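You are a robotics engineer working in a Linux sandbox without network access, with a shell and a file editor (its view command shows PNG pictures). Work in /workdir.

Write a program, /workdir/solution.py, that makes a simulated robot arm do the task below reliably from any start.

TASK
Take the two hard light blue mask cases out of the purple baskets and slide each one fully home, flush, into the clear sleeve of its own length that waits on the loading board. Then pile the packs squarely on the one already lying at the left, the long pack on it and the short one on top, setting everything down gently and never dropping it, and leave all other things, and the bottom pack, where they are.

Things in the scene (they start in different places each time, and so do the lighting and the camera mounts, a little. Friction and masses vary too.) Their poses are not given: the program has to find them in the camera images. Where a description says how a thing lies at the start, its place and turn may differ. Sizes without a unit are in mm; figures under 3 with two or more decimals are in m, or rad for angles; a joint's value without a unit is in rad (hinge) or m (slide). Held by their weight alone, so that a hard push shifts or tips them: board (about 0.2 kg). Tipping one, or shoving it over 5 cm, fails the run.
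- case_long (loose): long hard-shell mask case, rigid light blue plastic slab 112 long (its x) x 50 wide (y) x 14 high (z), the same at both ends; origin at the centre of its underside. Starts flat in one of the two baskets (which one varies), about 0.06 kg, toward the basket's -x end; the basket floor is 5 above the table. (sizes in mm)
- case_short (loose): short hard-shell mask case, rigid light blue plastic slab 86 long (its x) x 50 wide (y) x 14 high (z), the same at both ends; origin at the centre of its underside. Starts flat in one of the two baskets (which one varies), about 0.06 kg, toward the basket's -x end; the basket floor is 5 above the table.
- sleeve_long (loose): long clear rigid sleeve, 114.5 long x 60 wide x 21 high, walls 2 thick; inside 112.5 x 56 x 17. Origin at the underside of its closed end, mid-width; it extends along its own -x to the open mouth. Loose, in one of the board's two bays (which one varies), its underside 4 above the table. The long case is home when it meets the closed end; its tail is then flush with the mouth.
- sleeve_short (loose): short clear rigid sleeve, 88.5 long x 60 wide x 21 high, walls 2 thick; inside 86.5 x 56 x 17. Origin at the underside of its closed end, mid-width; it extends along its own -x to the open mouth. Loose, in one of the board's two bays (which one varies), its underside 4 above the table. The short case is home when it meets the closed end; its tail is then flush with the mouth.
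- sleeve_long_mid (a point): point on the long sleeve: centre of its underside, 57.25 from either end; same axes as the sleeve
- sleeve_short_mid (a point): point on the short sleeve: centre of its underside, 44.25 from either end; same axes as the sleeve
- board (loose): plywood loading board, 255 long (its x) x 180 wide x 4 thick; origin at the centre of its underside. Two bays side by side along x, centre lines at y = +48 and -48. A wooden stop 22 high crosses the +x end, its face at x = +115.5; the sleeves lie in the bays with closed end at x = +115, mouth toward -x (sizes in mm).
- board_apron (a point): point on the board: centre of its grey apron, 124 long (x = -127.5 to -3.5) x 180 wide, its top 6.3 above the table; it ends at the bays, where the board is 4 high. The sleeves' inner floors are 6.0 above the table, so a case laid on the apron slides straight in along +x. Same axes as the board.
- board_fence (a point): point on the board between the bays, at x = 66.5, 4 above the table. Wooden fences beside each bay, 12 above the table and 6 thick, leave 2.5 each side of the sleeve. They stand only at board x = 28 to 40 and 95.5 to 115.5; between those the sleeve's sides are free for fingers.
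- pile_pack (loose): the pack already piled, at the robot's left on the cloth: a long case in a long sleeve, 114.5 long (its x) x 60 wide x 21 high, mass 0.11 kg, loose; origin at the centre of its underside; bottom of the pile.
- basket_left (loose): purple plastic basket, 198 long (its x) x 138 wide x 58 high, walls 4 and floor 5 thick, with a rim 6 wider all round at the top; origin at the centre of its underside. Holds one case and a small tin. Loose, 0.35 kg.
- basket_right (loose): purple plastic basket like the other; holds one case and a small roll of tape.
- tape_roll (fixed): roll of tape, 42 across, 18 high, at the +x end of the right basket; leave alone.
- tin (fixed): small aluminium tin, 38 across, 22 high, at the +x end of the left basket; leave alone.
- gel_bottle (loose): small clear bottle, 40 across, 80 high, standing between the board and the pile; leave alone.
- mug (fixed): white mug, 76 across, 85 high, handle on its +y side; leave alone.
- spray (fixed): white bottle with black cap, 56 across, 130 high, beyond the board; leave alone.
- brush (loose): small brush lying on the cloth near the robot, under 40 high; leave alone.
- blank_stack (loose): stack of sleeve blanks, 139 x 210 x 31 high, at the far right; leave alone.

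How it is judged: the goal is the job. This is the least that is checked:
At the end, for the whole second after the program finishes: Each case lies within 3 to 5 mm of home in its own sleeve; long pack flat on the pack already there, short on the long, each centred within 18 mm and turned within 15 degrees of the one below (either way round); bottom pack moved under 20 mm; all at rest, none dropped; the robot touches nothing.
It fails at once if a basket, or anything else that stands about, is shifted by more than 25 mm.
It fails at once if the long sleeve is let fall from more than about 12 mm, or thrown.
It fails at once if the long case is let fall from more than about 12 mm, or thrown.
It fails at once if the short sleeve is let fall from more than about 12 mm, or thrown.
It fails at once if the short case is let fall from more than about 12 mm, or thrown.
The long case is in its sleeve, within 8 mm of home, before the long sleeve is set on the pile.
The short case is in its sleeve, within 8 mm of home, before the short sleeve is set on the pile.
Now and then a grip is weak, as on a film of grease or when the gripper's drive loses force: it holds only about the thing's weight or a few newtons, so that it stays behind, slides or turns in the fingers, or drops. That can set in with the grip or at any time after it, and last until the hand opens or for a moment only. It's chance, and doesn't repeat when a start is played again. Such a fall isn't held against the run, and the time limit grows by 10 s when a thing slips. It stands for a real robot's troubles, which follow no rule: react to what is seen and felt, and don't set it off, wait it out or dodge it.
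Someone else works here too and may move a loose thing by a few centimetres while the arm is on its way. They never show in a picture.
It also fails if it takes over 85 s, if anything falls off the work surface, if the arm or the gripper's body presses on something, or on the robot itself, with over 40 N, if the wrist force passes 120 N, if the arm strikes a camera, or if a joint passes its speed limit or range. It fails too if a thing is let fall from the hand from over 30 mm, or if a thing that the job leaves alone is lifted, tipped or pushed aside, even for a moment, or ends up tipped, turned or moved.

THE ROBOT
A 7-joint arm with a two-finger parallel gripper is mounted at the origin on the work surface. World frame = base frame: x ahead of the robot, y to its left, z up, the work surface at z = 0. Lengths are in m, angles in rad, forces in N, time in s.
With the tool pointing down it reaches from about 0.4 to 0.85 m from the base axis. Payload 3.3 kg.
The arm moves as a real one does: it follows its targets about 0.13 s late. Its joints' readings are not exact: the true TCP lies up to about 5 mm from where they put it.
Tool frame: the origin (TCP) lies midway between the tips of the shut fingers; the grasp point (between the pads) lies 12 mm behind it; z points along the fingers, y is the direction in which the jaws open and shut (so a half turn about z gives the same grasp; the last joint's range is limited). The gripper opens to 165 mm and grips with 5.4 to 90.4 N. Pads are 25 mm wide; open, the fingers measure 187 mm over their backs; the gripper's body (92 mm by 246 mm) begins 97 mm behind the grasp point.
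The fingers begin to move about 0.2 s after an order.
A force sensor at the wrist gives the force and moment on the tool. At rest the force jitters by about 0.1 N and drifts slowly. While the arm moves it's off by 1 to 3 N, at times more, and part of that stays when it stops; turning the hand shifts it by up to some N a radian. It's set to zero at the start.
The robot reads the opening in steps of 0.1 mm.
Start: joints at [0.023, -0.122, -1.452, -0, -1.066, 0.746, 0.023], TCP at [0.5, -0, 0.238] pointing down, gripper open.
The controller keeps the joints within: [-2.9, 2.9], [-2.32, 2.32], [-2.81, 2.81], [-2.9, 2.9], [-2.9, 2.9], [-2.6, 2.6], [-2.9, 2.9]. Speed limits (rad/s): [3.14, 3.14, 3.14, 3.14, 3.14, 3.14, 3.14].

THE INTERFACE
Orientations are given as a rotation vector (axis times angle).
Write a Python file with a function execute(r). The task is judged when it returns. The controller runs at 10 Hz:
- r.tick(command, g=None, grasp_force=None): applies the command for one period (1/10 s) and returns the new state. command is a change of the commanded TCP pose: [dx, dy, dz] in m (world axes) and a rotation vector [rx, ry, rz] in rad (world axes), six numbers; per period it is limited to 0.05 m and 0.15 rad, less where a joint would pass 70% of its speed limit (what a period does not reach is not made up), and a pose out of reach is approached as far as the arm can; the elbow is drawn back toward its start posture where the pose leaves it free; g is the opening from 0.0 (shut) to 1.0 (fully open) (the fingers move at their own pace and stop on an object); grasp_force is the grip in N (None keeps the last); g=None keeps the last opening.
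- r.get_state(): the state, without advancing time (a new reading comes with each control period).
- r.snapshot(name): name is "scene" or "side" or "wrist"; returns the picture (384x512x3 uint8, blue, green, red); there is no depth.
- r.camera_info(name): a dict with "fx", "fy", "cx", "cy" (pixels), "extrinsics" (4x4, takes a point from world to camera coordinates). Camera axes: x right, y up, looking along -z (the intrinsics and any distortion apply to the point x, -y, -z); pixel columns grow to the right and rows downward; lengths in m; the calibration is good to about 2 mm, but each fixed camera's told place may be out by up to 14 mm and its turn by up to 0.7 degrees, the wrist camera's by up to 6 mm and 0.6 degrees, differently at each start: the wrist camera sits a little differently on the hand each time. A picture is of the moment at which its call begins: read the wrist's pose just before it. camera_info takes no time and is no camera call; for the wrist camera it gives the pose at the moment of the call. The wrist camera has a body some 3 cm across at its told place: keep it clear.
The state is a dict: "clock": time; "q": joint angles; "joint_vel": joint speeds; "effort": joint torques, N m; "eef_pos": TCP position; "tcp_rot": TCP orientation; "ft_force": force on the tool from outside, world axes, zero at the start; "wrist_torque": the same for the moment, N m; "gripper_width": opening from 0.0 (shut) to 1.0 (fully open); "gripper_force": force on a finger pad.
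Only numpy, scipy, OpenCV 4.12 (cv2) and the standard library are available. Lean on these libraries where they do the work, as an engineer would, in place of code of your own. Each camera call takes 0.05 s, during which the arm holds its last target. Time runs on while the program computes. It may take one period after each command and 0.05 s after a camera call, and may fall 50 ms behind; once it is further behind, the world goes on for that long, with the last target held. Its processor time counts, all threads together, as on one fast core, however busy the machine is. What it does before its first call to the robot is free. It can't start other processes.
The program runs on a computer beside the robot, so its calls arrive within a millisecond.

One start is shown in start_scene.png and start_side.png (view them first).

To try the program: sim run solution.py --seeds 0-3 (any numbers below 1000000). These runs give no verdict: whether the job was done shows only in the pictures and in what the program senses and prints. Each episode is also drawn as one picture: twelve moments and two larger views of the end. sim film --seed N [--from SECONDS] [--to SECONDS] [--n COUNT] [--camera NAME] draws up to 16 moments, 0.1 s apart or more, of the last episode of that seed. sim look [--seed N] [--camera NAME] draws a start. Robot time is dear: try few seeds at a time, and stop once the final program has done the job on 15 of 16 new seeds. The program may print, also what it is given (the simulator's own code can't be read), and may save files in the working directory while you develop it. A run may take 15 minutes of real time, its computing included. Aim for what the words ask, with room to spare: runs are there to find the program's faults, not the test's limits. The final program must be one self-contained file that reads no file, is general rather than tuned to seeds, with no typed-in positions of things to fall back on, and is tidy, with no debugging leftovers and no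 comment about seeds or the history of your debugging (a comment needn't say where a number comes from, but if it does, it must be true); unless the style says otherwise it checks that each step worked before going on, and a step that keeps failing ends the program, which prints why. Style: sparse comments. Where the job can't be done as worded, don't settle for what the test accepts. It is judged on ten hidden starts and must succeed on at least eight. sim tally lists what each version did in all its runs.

```bash
cd /workdir; ls -la; sim --help; nproc; python3 -V
```

View /workdir/start_scene.png

View /workdir/start_side.png

```text
total 600
drwxr-xr-x  3 agent agent   4096 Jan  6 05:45 .
drwxr-xr-x 23 root  root    4096 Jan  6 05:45 ..
drwxr-xr-x  2 agent agent   4096 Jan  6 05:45 pics
-rw-r--r--  1 agent agent 308845 Jan  1  1970 start_scene.png
-rw-r--r--  1 agent agent 288203 Jan  1  1970 start_side.png
usage: sim [-h] {run,look,film,tally} ...

positional arguments:
  {run,look,film,tally}

options:
  -h, --help            show this help message and exit
4
Python 3.13.15
```

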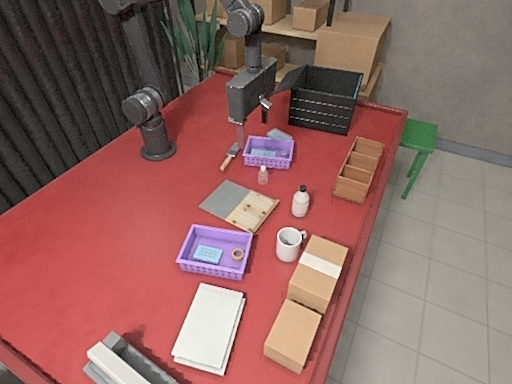

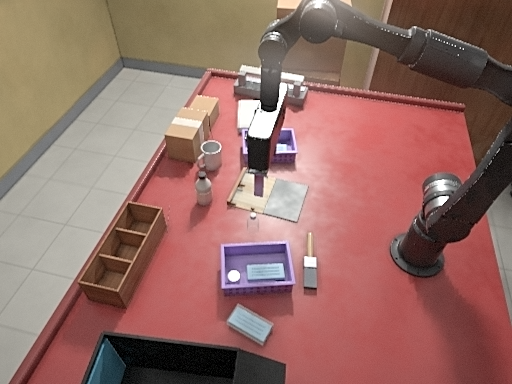

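```bash
cd /workdir; for c in run look film tally; do sim $c -h; done; ls pics; sim look --seed 0 --camera wrist; sim look --seed 1 --camera side;  ls pics
```

```text
usage: sim run [-h] [--seeds SEEDS] [--film] program

positional arguments:
  program

options:
  -h, --help     show this help message and exit
  --seeds SEEDS
  --film
usage: sim look [-h] [--seed SEED] [--camera CAMERA]

options:
  -h, --help       show this help message and exit
  --seed SEED
  --camera CAMERA
usage: sim film [-h] [--seed SEED] [--from START] [--to STOP] [--n N]
                [--camera CAMERA]

options:
  -h, --help       show this help message and exit
  --seed SEED
  --from START
  --to STOP
  --n N
  --camera CAMERA
usage: sim tally [-h] [program]

positional arguments:
  program

options:
  -h, --help  show this help message and exit
picture: /workdir/pics/look_1.png
picture: /workdir/pics/look_2.png
look_1.png
look_2.png
```

View /workdir/pics/look_1.png

View /workdir/pics/look_2.png

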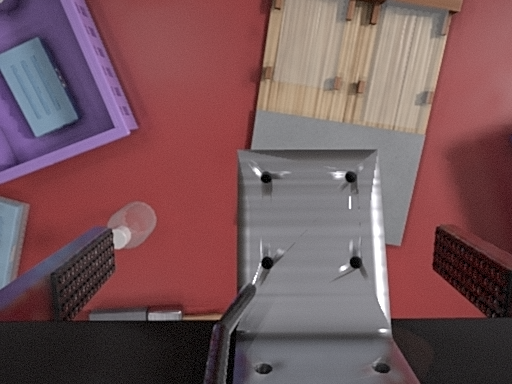

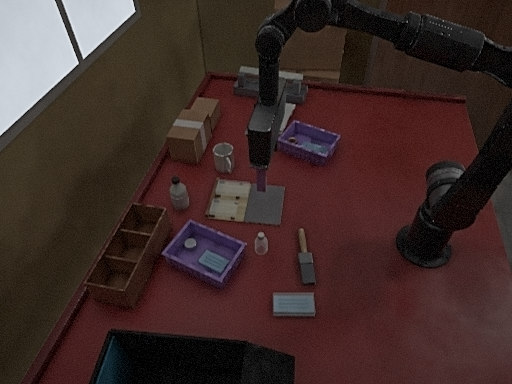

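```bash
cd /workdir; mkdir -p d; cat > probe.py <<'E'
import numpy as np, cv2, pickle, os, time
def execute(r):
    np.set_printoptions(precision=4,suppress=True)
    s=r.get_state(); print(s)
    out={}
    for n in ('scene','side','wrist'):
        ci=r.camera_info(n); print(n,ci)
        out[n]=(r.snapshot(n),ci)
    out['s']=s
    k=len(os.listdir('d'))
    pickle.dump(out,open(f'd/start{k}.pk','wb'))
E
sim run probe.py --seeds 0-0; for s in 2 3 4 5 6 7; do sim look --seed $s --camera scene; done; ls d
```

```text
seed 0: ran (1.45 s)
  peaks (forces smoothed over 0.04 s; joint_speed as a share of its limit): {'wrist_N': 0.01, 'joint_speed': 0.0}
  printed:
    {'clock': 0.0, 'q': array([ 0.023 , -0.1202, -1.452 ,  0.0018, -1.0671,  0.7482,  0.0233]), 'joint_vel': array([ 0.0002, -0.0005, -0.0004, -0.0001,  0.0004,  0.0016,  0.0002]), 'effort': array([  1.7301, -22.4802,  30.8995,  -1.1559,   2.5197,   0.0092,
             0.0161]), 'eef_pos': array([0.4986, 0.0007, 0.2372]), 'tcp_rot': array([ 0.0002, -3.136 , -0.0025]), 'ft_force': array([0., 0., 0.]), 'wrist_torque': array([-0.0016, -0.001 , -0.0024]), 'gripper_force': 0.0, 'gripper_width': 1.0002904865649964}
    scene {'fx': 298.1567294810052, 'fy': 298.1567294810052, 'cx': 254.0495045175087, 'cy': 194.01052363934585, 'extrinsics': array([[ 0.8948,  0.4465, -0.0007, -0.4558],
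           [-0.3151,  0.6326,  0.7075,  0.1877],
           [ 0.3164, -0.6328,  0.7067, -1.4207],
           [ 0.    ,  0.    ,  0.    ,  1.    ]])}
    side {'fx': 379.74306195957837, 'fy': 379.74306195957837, 'cx': 255.31550785154874, 'cy': 195.03989751113383, 'extrinsics': array([[-0.9686, -0.2479,  0.0189,  0.5183],
           [ 0.193 , -0.7016,  0.6859, -0.1853],
           [-0.1568,  0.668 ,  0.7274, -1.1787],
           [ 0.    ,  0.    ,  0.    ,  1.    ]])}
    wrist {'fx': 415.1459702312253, 'fy': 415.1459702312253, 'cx': 257.03284678729096, 'cy': 197.9051565900212, 'extrinsics': array([[ 0.0014, -1.    , -0.0017,  0.0074],
           [ 0.9776,  0.0018, -0.2106, -0.4599],
           [ 0.2106, -0.0014,  0.9776, -0.5534],
           [ 0.    ,  0.    ,  0.    ,  1.    ]])}
1 run
picture: /workdir/pics/look_3.png
picture: /workdir/pics/look_4.png
picture: /workdir/pics/look_5.png
picture: /workdir/pics/look_6.png
picture: /workdir/pics/look_7.png
picture: /workdir/pics/look_8.png
start0.pk
```

```bash
cd /workdir; python3 -c "
import cv2,numpy as np
a=[cv2.imread(f'pics/look_{i}.png') for i in range(3,9)]
cv2.imwrite('m.png',np.vstack([np.hstack(a[:3]),np.hstack(a[3:])]))
import pickle
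d=pickle.load(open('d/start0.pk','rb'))
for n in ('scene','side','wrist'): print(np.linalg.inv(d[n][1]['extrinsics']))
cv2.imwrite('w.png',cv2.resize(d['wrist'][0],None,fx=2.5,fy=2.5,interpolation=cv2.INTER_CUBIC))
"
```

View /workdir/m.png

View /workdir/w.png

```text
[[ 8.94766853e-01 -3.15123710e-01  3.16368970e-01  9.16476282e-01]
 [ 4.46533067e-01  6.32565562e-01 -6.32826223e-01 -8.14211872e-01]
 [-7.05568268e-04  7.07501135e-01  7.06711855e-01  8.70880257e-01]
 [ 0.00000000e+00  0.00000000e+00  0.00000000e+00  1.00000000e+00]]
[[-0.96858926  0.19301011 -0.15678629  0.35303367]
 [-0.24794406 -0.7016036   0.66803903  0.78589132]
 [ 0.01893646  0.68592965  0.72742142  0.97469318]
 [ 0.          0.          0.          1.        ]]
[[ 0.00142004  0.97756518  0.21062836  0.5660973 ]
 [-0.9999975   0.00175175 -0.00138832  0.00746874]
 [-0.00172615 -0.21062587  0.97756522  0.44411716]
 [ 0.          0.          0.          1.        ]]
```

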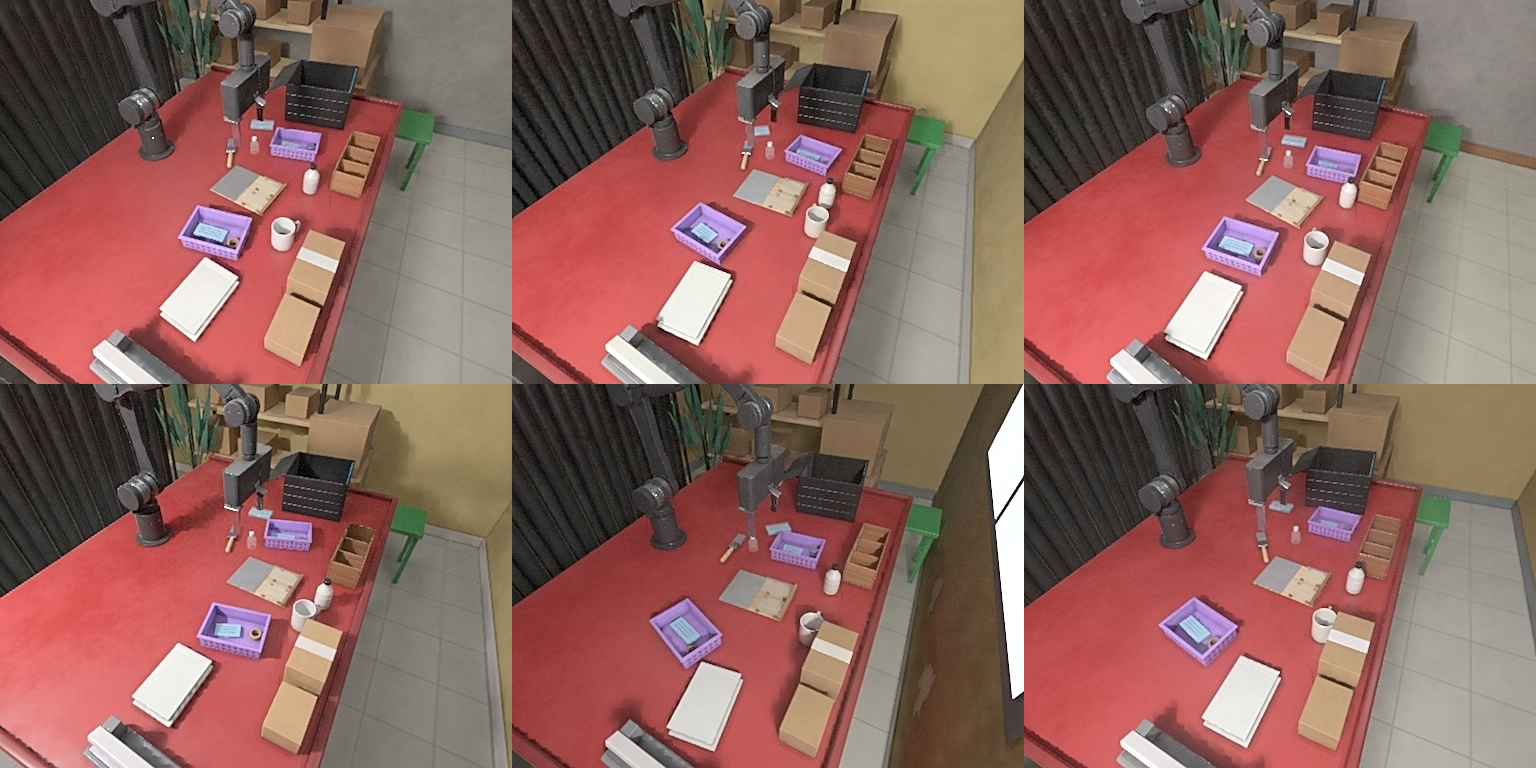

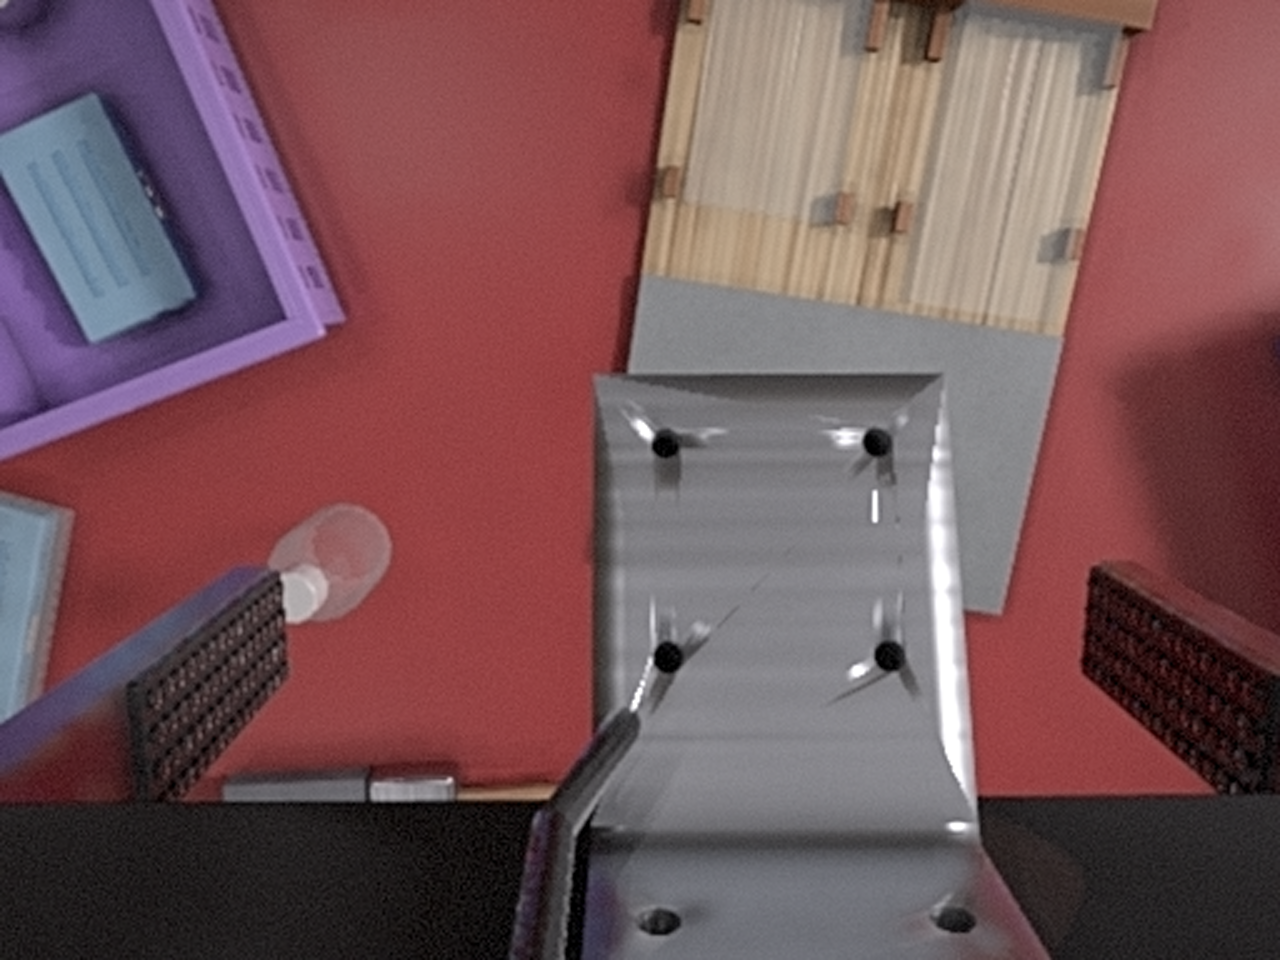

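```bash
cd /workdir; cat > probe.py <<'E'
import numpy as np, cv2, pickle, os, time
from scipy.spatial.transform import Rotation as R
def execute(r):
    np.set_printoptions(precision=4,suppress=True)
    s=r.get_state()
    shots=[];log=[]
    def shot(n,tag):
        s=r.get_state();ci=r.camera_info(n); shots.append(dict(tag=tag,n=n,ci=ci,s=s,im=r.snapshot(n)))
    cmd=[s['eef_pos'].copy(),R.from_rotvec(s['tcp_rot'])]
    def rot(y): return R.from_euler('z',y)*R.from_rotvec([0,np.pi,0])
    def move(p,y,T,g=None,hold=4):
        p0,R0=cmd; p=np.array(p); rv=(rot(y)*R0.inv()).as_rotvec(); n=int(T*10); a=0
        for i in range(1,n+1):
            t=i/n; b=t*t*(3-2*t)
            s=r.tick(np.r_[(p-p0)*(b-a),rv*(b-a)],g); a=b; log.append((p0+(p-p0)*b,s))
        cmd[:]=p,rot(y)
        for i in range(hold): s=r.tick(np.zeros(6),g); log.append((p,s))
        print(s['eef_pos']-p,(R.from_rotvec(s['tcp_rot'])*rot(y).inv()).as_rotvec(),s['ft_force'],s['gripper_width'],s['q'])
    for n in ('scene','side','wrist'): shot(n,'start')
    move([.5,0,.16],0,.8,g=.6); shot('wrist','b')
    move([.5,0,.16],.8,1.2,g=.6); shot('wrist','b')
    move([.5,0,.16],-.8,2,g=.6); shot('wrist','b')
    move([.56,0,.06],0,1.2,g=.45); shot('wrist','b'); shot('scene','b'); shot('side','b')
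    move([.56,0,.16],0,.8,g=.45)
    move([.5,-.33,.16],0,1.4,g=.45); shot('wrist','r'); shot('side','r')
    move([.5,.2,.16],0,2,g=.45); shot('wrist','l')
    move([.45,.33,.16],0,1,g=1); shot('wrist','p')
    k=len(os.listdir('d'))
    pickle.dump((shots,log),open(f'd/sv{k}.pk','wb'))
E
rm d/*; sim run probe.py --seeds 0-3; python3 -c "
import cv2,numpy as np,pickle
from scipy.spatial.transform import Rotation as R
np.set_printoptions(precision=4,suppress=True)
rows=[]
for k in range(4):
  sh,log=pickle.load(open(f'd/sv{k}.pk','rb'))
  w=[s for s in sh if s['n']=='wrist']
  for s in (w[0],w[3]):
    T=np.eye(4);T[:3,:3]=R.from_rotvec(s['s']['tcp_rot']).as_matrix();T[:3,3]=s['s']['eef_pos']
    M=np.linalg.inv(T)@np.linalg.inv(s['ci']['extrinsics']);print(k,M[:3,3],R.from_matrix(M[:3,:3]).as_euler('xyz',degrees=True),[s['ci'][a] for a in ('fx','cx','cy')])
  rows.append(np.hstack([w[i]['im'] for i in (0,4,5,7)]))
cv2.imwrite('m.png',np.vstack(rows))
"
```

View /workdir/m.png

```text
seed 0: ran (15.55 s)
  peaks (forces smoothed over 0.04 s; joint_speed as a share of its limit): {'wrist_N': 2.35, 'joint_speed': 0.38}
  printed:
    [ 0.0017 -0.0008  0.0021] [-0.0016 -0.0073 -0.0002] [ 0.0668 -0.113   0.0169] 0.5998305495037521 [ 0.0234 -0.1254 -1.6009 -0.0018 -1.0278  0.6309  0.0234]
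    [ 0.0014 -0.0007  0.0009] [ 0.0025 -0.0051  0.0007] [-1.5294 -0.5786 -0.1071] 0.5998305495037521 [ 0.0195 -0.1237 -1.6014  0.0024 -1.0274  0.6313 -0.781 ]
    [ 0.0012 -0.0008  0.0009] [-0.0048 -0.0022 -0.0012] [ 1.0791 -0.7948  0.094 ] 0.5998305495037521 [ 0.0264 -0.1213 -1.5995 -0.0049 -1.0271  0.6342  0.8271]
    [ 0.0023 -0.0006  0.0023] [-0.002  -0.0072  0.0011] [-0.2337  0.4057  0.1221] 0.45030259017187124 [ 0.0215  0.0676 -1.613  -0.0021 -0.9076  0.5461  0.0206]
    [ 0.0012 -0.0008  0.0011] [-0.0016 -0.0051 -0.0003] [-0.2356  0.0844  0.2507] 0.45030259017187124 [ 0.0207  0.0248 -1.4664 -0.0017 -0.9701  0.6751  0.021 ]
    [ 0.0003 -0.      0.0013] [ 0.0002 -0.0032 -0.0008] [-0.0475  0.1363  0.1174] 0.45030259017187124 [-0.5653  0.1217 -1.3696  0.0019 -0.9357  0.712  -0.5643]
    [-0.     -0.0012  0.0012] [-0.0033 -0.0023  0.0007] [-0.0043  0.1091  0.0755] 0.45030259017187124 [ 0.4035 -0.0281 -1.5158 -0.004  -0.9919  0.6611  0.4025]
    [ 0.0013 -0.0006  0.0012] [-0.0014 -0.0053  0.0001] [-0.1501  0.2478 -0.0203] 1.0002904865649964 [ 0.655   0.0207 -1.4698 -0.0043 -0.9739  0.6738  0.6546]
seed 1: ran (15.55 s)
  peaks (forces smoothed over 0.04 s; joint_speed as a share of its limit): {'wrist_N': 2.35, 'joint_speed': 0.38}
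  printed:
    [ 0.0018 -0.0007  0.0021] [-0.0015 -0.0075 -0.0003] [ 0.1806 -0.0025  0.2399] 0.5998305495037521 [ 0.0234 -0.1254 -1.6008 -0.0017 -1.0279  0.6308  0.0235]
    [ 0.0014 -0.0007  0.0009] [ 0.0026 -0.0051  0.0006] [0.1094 1.0801 0.0859] 0.5998305495037521 [ 0.0194 -0.1236 -1.6013  0.0025 -1.0273  0.6314 -0.7811]
    [ 0.0012 -0.0008  0.001 ] [-0.0049 -0.0024 -0.0011] [-0.9638 -0.1294  0.1191] 0.5998305495037521 [ 0.0265 -0.1213 -1.5994 -0.005  -1.0271  0.6342  0.8272]
    [ 0.0023 -0.0006  0.0023] [-0.002  -0.0074  0.0011] [0.0824 0.1356 0.0784] 0.45030259017187124 [ 0.0214  0.0675 -1.613  -0.0022 -0.9076  0.5461  0.0206]
    [ 0.0012 -0.0007  0.0011] [-0.0015 -0.0054 -0.0004] [ 0.1256  0.1971 -0.1639] 0.45030259017187124 [ 0.0208  0.0247 -1.4664 -0.0016 -0.9701  0.675   0.021 ]
    [ 0.0003 -0.      0.0014] [ 0.0003 -0.0034 -0.001 ] [ 0.4044 -0.0215  0.099 ] 0.45030259017187124 [-0.5654  0.1217 -1.3696  0.002  -0.9357  0.7119 -0.5643]
    [ 0.     -0.0012  0.0012] [-0.0032 -0.0025  0.0005] [-0.185   0.1145  0.2945] 0.45030259017187124 [ 0.4035 -0.0282 -1.5158 -0.0039 -0.9918  0.6612  0.4027]
    [ 0.0014 -0.0006  0.0013] [-0.0013 -0.0055 -0.    ] [0.2071 0.2162 0.0573] 1.0002904865649964 [ 0.655   0.0207 -1.4698 -0.0044 -0.9738  0.6737  0.6547]
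seed 2: ran (15.55 s)
  peaks (forces smoothed over 0.04 s; joint_speed as a share of its limit): {'wrist_N': 2.35, 'joint_speed': 0.38}
  printed:
    [ 0.0017 -0.0007  0.0021] [-0.0015 -0.0075 -0.0003] [-0.102  -0.1431  0.268 ] 0.5998305495037521 [ 0.0233 -0.1254 -1.6008 -0.0017 -1.0279  0.6308  0.0235]
    [ 0.0014 -0.0007  0.0009] [ 0.0026 -0.0052  0.0006] [0.2508 0.1746 0.1947] 0.5998305495037521 [ 0.0193 -0.1236 -1.6014  0.0025 -1.0273  0.6313 -0.7811]
    [ 0.0013 -0.0008  0.001 ] [-0.0049 -0.0025 -0.0012] [-0.3244 -0.4366  0.1255] 0.5998305495037521 [ 0.0265 -0.1213 -1.5993 -0.005  -1.027   0.6341  0.8272]
    [ 0.0023 -0.0006  0.0023] [-0.002  -0.0073  0.001 ] [-0.2156 -0.1089  0.1804] 0.45030259017187124 [ 0.0214  0.0676 -1.6131 -0.0021 -0.9076  0.5461  0.0207]
    [ 0.0013 -0.0008  0.0011] [-0.0015 -0.0054 -0.0004] [ 0.1492 -0.2505 -0.2318] 0.45030259017187124 [ 0.0207  0.0248 -1.4665 -0.0017 -0.97    0.675   0.021 ]
    [ 0.0003 -0.0001  0.0014] [ 0.0002 -0.0035 -0.001 ] [ 0.2031 -0.4328 -0.2208] 0.45030259017187124 [-0.5655  0.1218 -1.3695  0.002  -0.9356  0.7119 -0.5643]
    [ 0.     -0.0013  0.0012] [-0.0033 -0.0024  0.0005] [ 0.1679 -0.2509  0.1621] 0.45030259017187124 [ 0.4035 -0.0282 -1.5158 -0.004  -0.9919  0.6611  0.4026]
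    [ 0.0014 -0.0007  0.0013] [-0.0014 -0.0056 -0.    ] [ 0.0703 -0.2029 -0.182 ] 1.0002904865649964 [ 0.655   0.0206 -1.4699 -0.0045 -0.9738  0.6737  0.6547]
seed 3: ran (15.55 s)
  peaks (forces smoothed over 0.04 s; joint_speed as a share of its limit): {'wrist_N': 2.35, 'joint_speed': 0.38}
  printed:
    [ 0.0017 -0.0007  0.0021] [-0.0016 -0.0074 -0.0002] [-0.1033 -0.0961 -0.2766] 0.5998305495037521 [ 0.0234 -0.1254 -1.6009 -0.0018 -1.0278  0.6309  0.0234]
    [ 0.0014 -0.0007  0.0009] [ 0.0026 -0.0052  0.0006] [-0.48   -0.2009 -0.3063] 0.5998305495037521 [ 0.0194 -0.1237 -1.6014  0.0025 -1.0274  0.6313 -0.781 ]
    [ 0.0012 -0.0008  0.001 ] [-0.0048 -0.0023 -0.0012] [ 0.2583 -0.2924 -0.173 ] 0.5998305495037521 [ 0.0264 -0.1213 -1.5994 -0.0049 -1.0271  0.6342  0.8271]
    [ 0.0022 -0.0006  0.0023] [-0.002  -0.0071  0.001 ] [-0.1944 -0.1144 -0.2289] 0.45030259017187124 [ 0.0214  0.0676 -1.6131 -0.0022 -0.9077  0.5462  0.0206]
    [ 0.0012 -0.0008  0.0011] [-0.0015 -0.0053 -0.0004] [-0.062  -0.2303 -0.5436] 0.45030259017187124 [ 0.0207  0.0247 -1.4664 -0.0016 -0.9701  0.6751  0.021 ]
    [ 0.0003 -0.0001  0.0014] [ 0.0002 -0.0034 -0.001 ] [-0.0112 -0.286  -0.3821] 0.45030259017187124 [-0.5654  0.1218 -1.3695  0.002  -0.9356  0.7119 -0.5642]
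    [ 0.     -0.0013  0.0012] [-0.0033 -0.0024  0.0005] [-0.0642 -0.5039 -0.3752] 0.45030259017187124 [ 0.4035 -0.0282 -1.5158 -0.004  -0.9918  0.6612  0.4026]
    [ 0.0013 -0.0007  0.0012] [-0.0014 -0.0054 -0.    ] [-0.1326  0.1028 -0.5019] 1.0002904865649964 [ 0.655   0.0206 -1.4699 -0.0044 -0.9738  0.6738  0.6547]
seed 0 drawn, picture: /workdir/pics/film_5_0.png
seed 1 drawn, picture: /workdir/pics/film_5_1.png
seed 2 drawn, picture: /workdir/pics/film_5_2.png
seed 3 drawn, picture: /workdir/pics/film_5_3.png
4 run
0 [-0.0664  0.007  -0.2072] [168.1606  -0.007  -90.0605] [415.1459702312253, 257.03284678729096, 197.9051565900212]
0 [-0.0664  0.007  -0.2073] [168.1682  -0.0109 -90.0695] [415.1459702312253, 257.03284678729096, 197.9051565900212]
1 [-0.0664  0.007  -0.2073] [168.1711  -0.0097 -90.0596] [415.1459702312253, 257.03284678729096, 197.9051565900212]
1 [-0.0664  0.007  -0.2072] [168.1621  -0.0057 -90.0639] [415.1459702312253, 257.03284678729096, 197.9051565900212]
2 [-0.0664  0.007  -0.2072] [168.1628  -0.0077 -90.0615] [415.1459702312253, 257.03284678729096, 197.9051565900212]
2 [-0.0664  0.007  -0.2073] [168.167   -0.0081 -90.0628] [415.1459702312253, 257.03284678729096, 197.9051565900212]
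3 [-0.0664  0.007  -0.2072] [168.1642  -0.0093 -90.0627] [415.1459702312253, 257.03284678729096, 197.9051565900212]
3 [-0.0664  0.007  -0.2072] [168.1658  -0.0087 -90.0608] [415.1459702312253, 257.03284678729096, 197.9051565900212]
```

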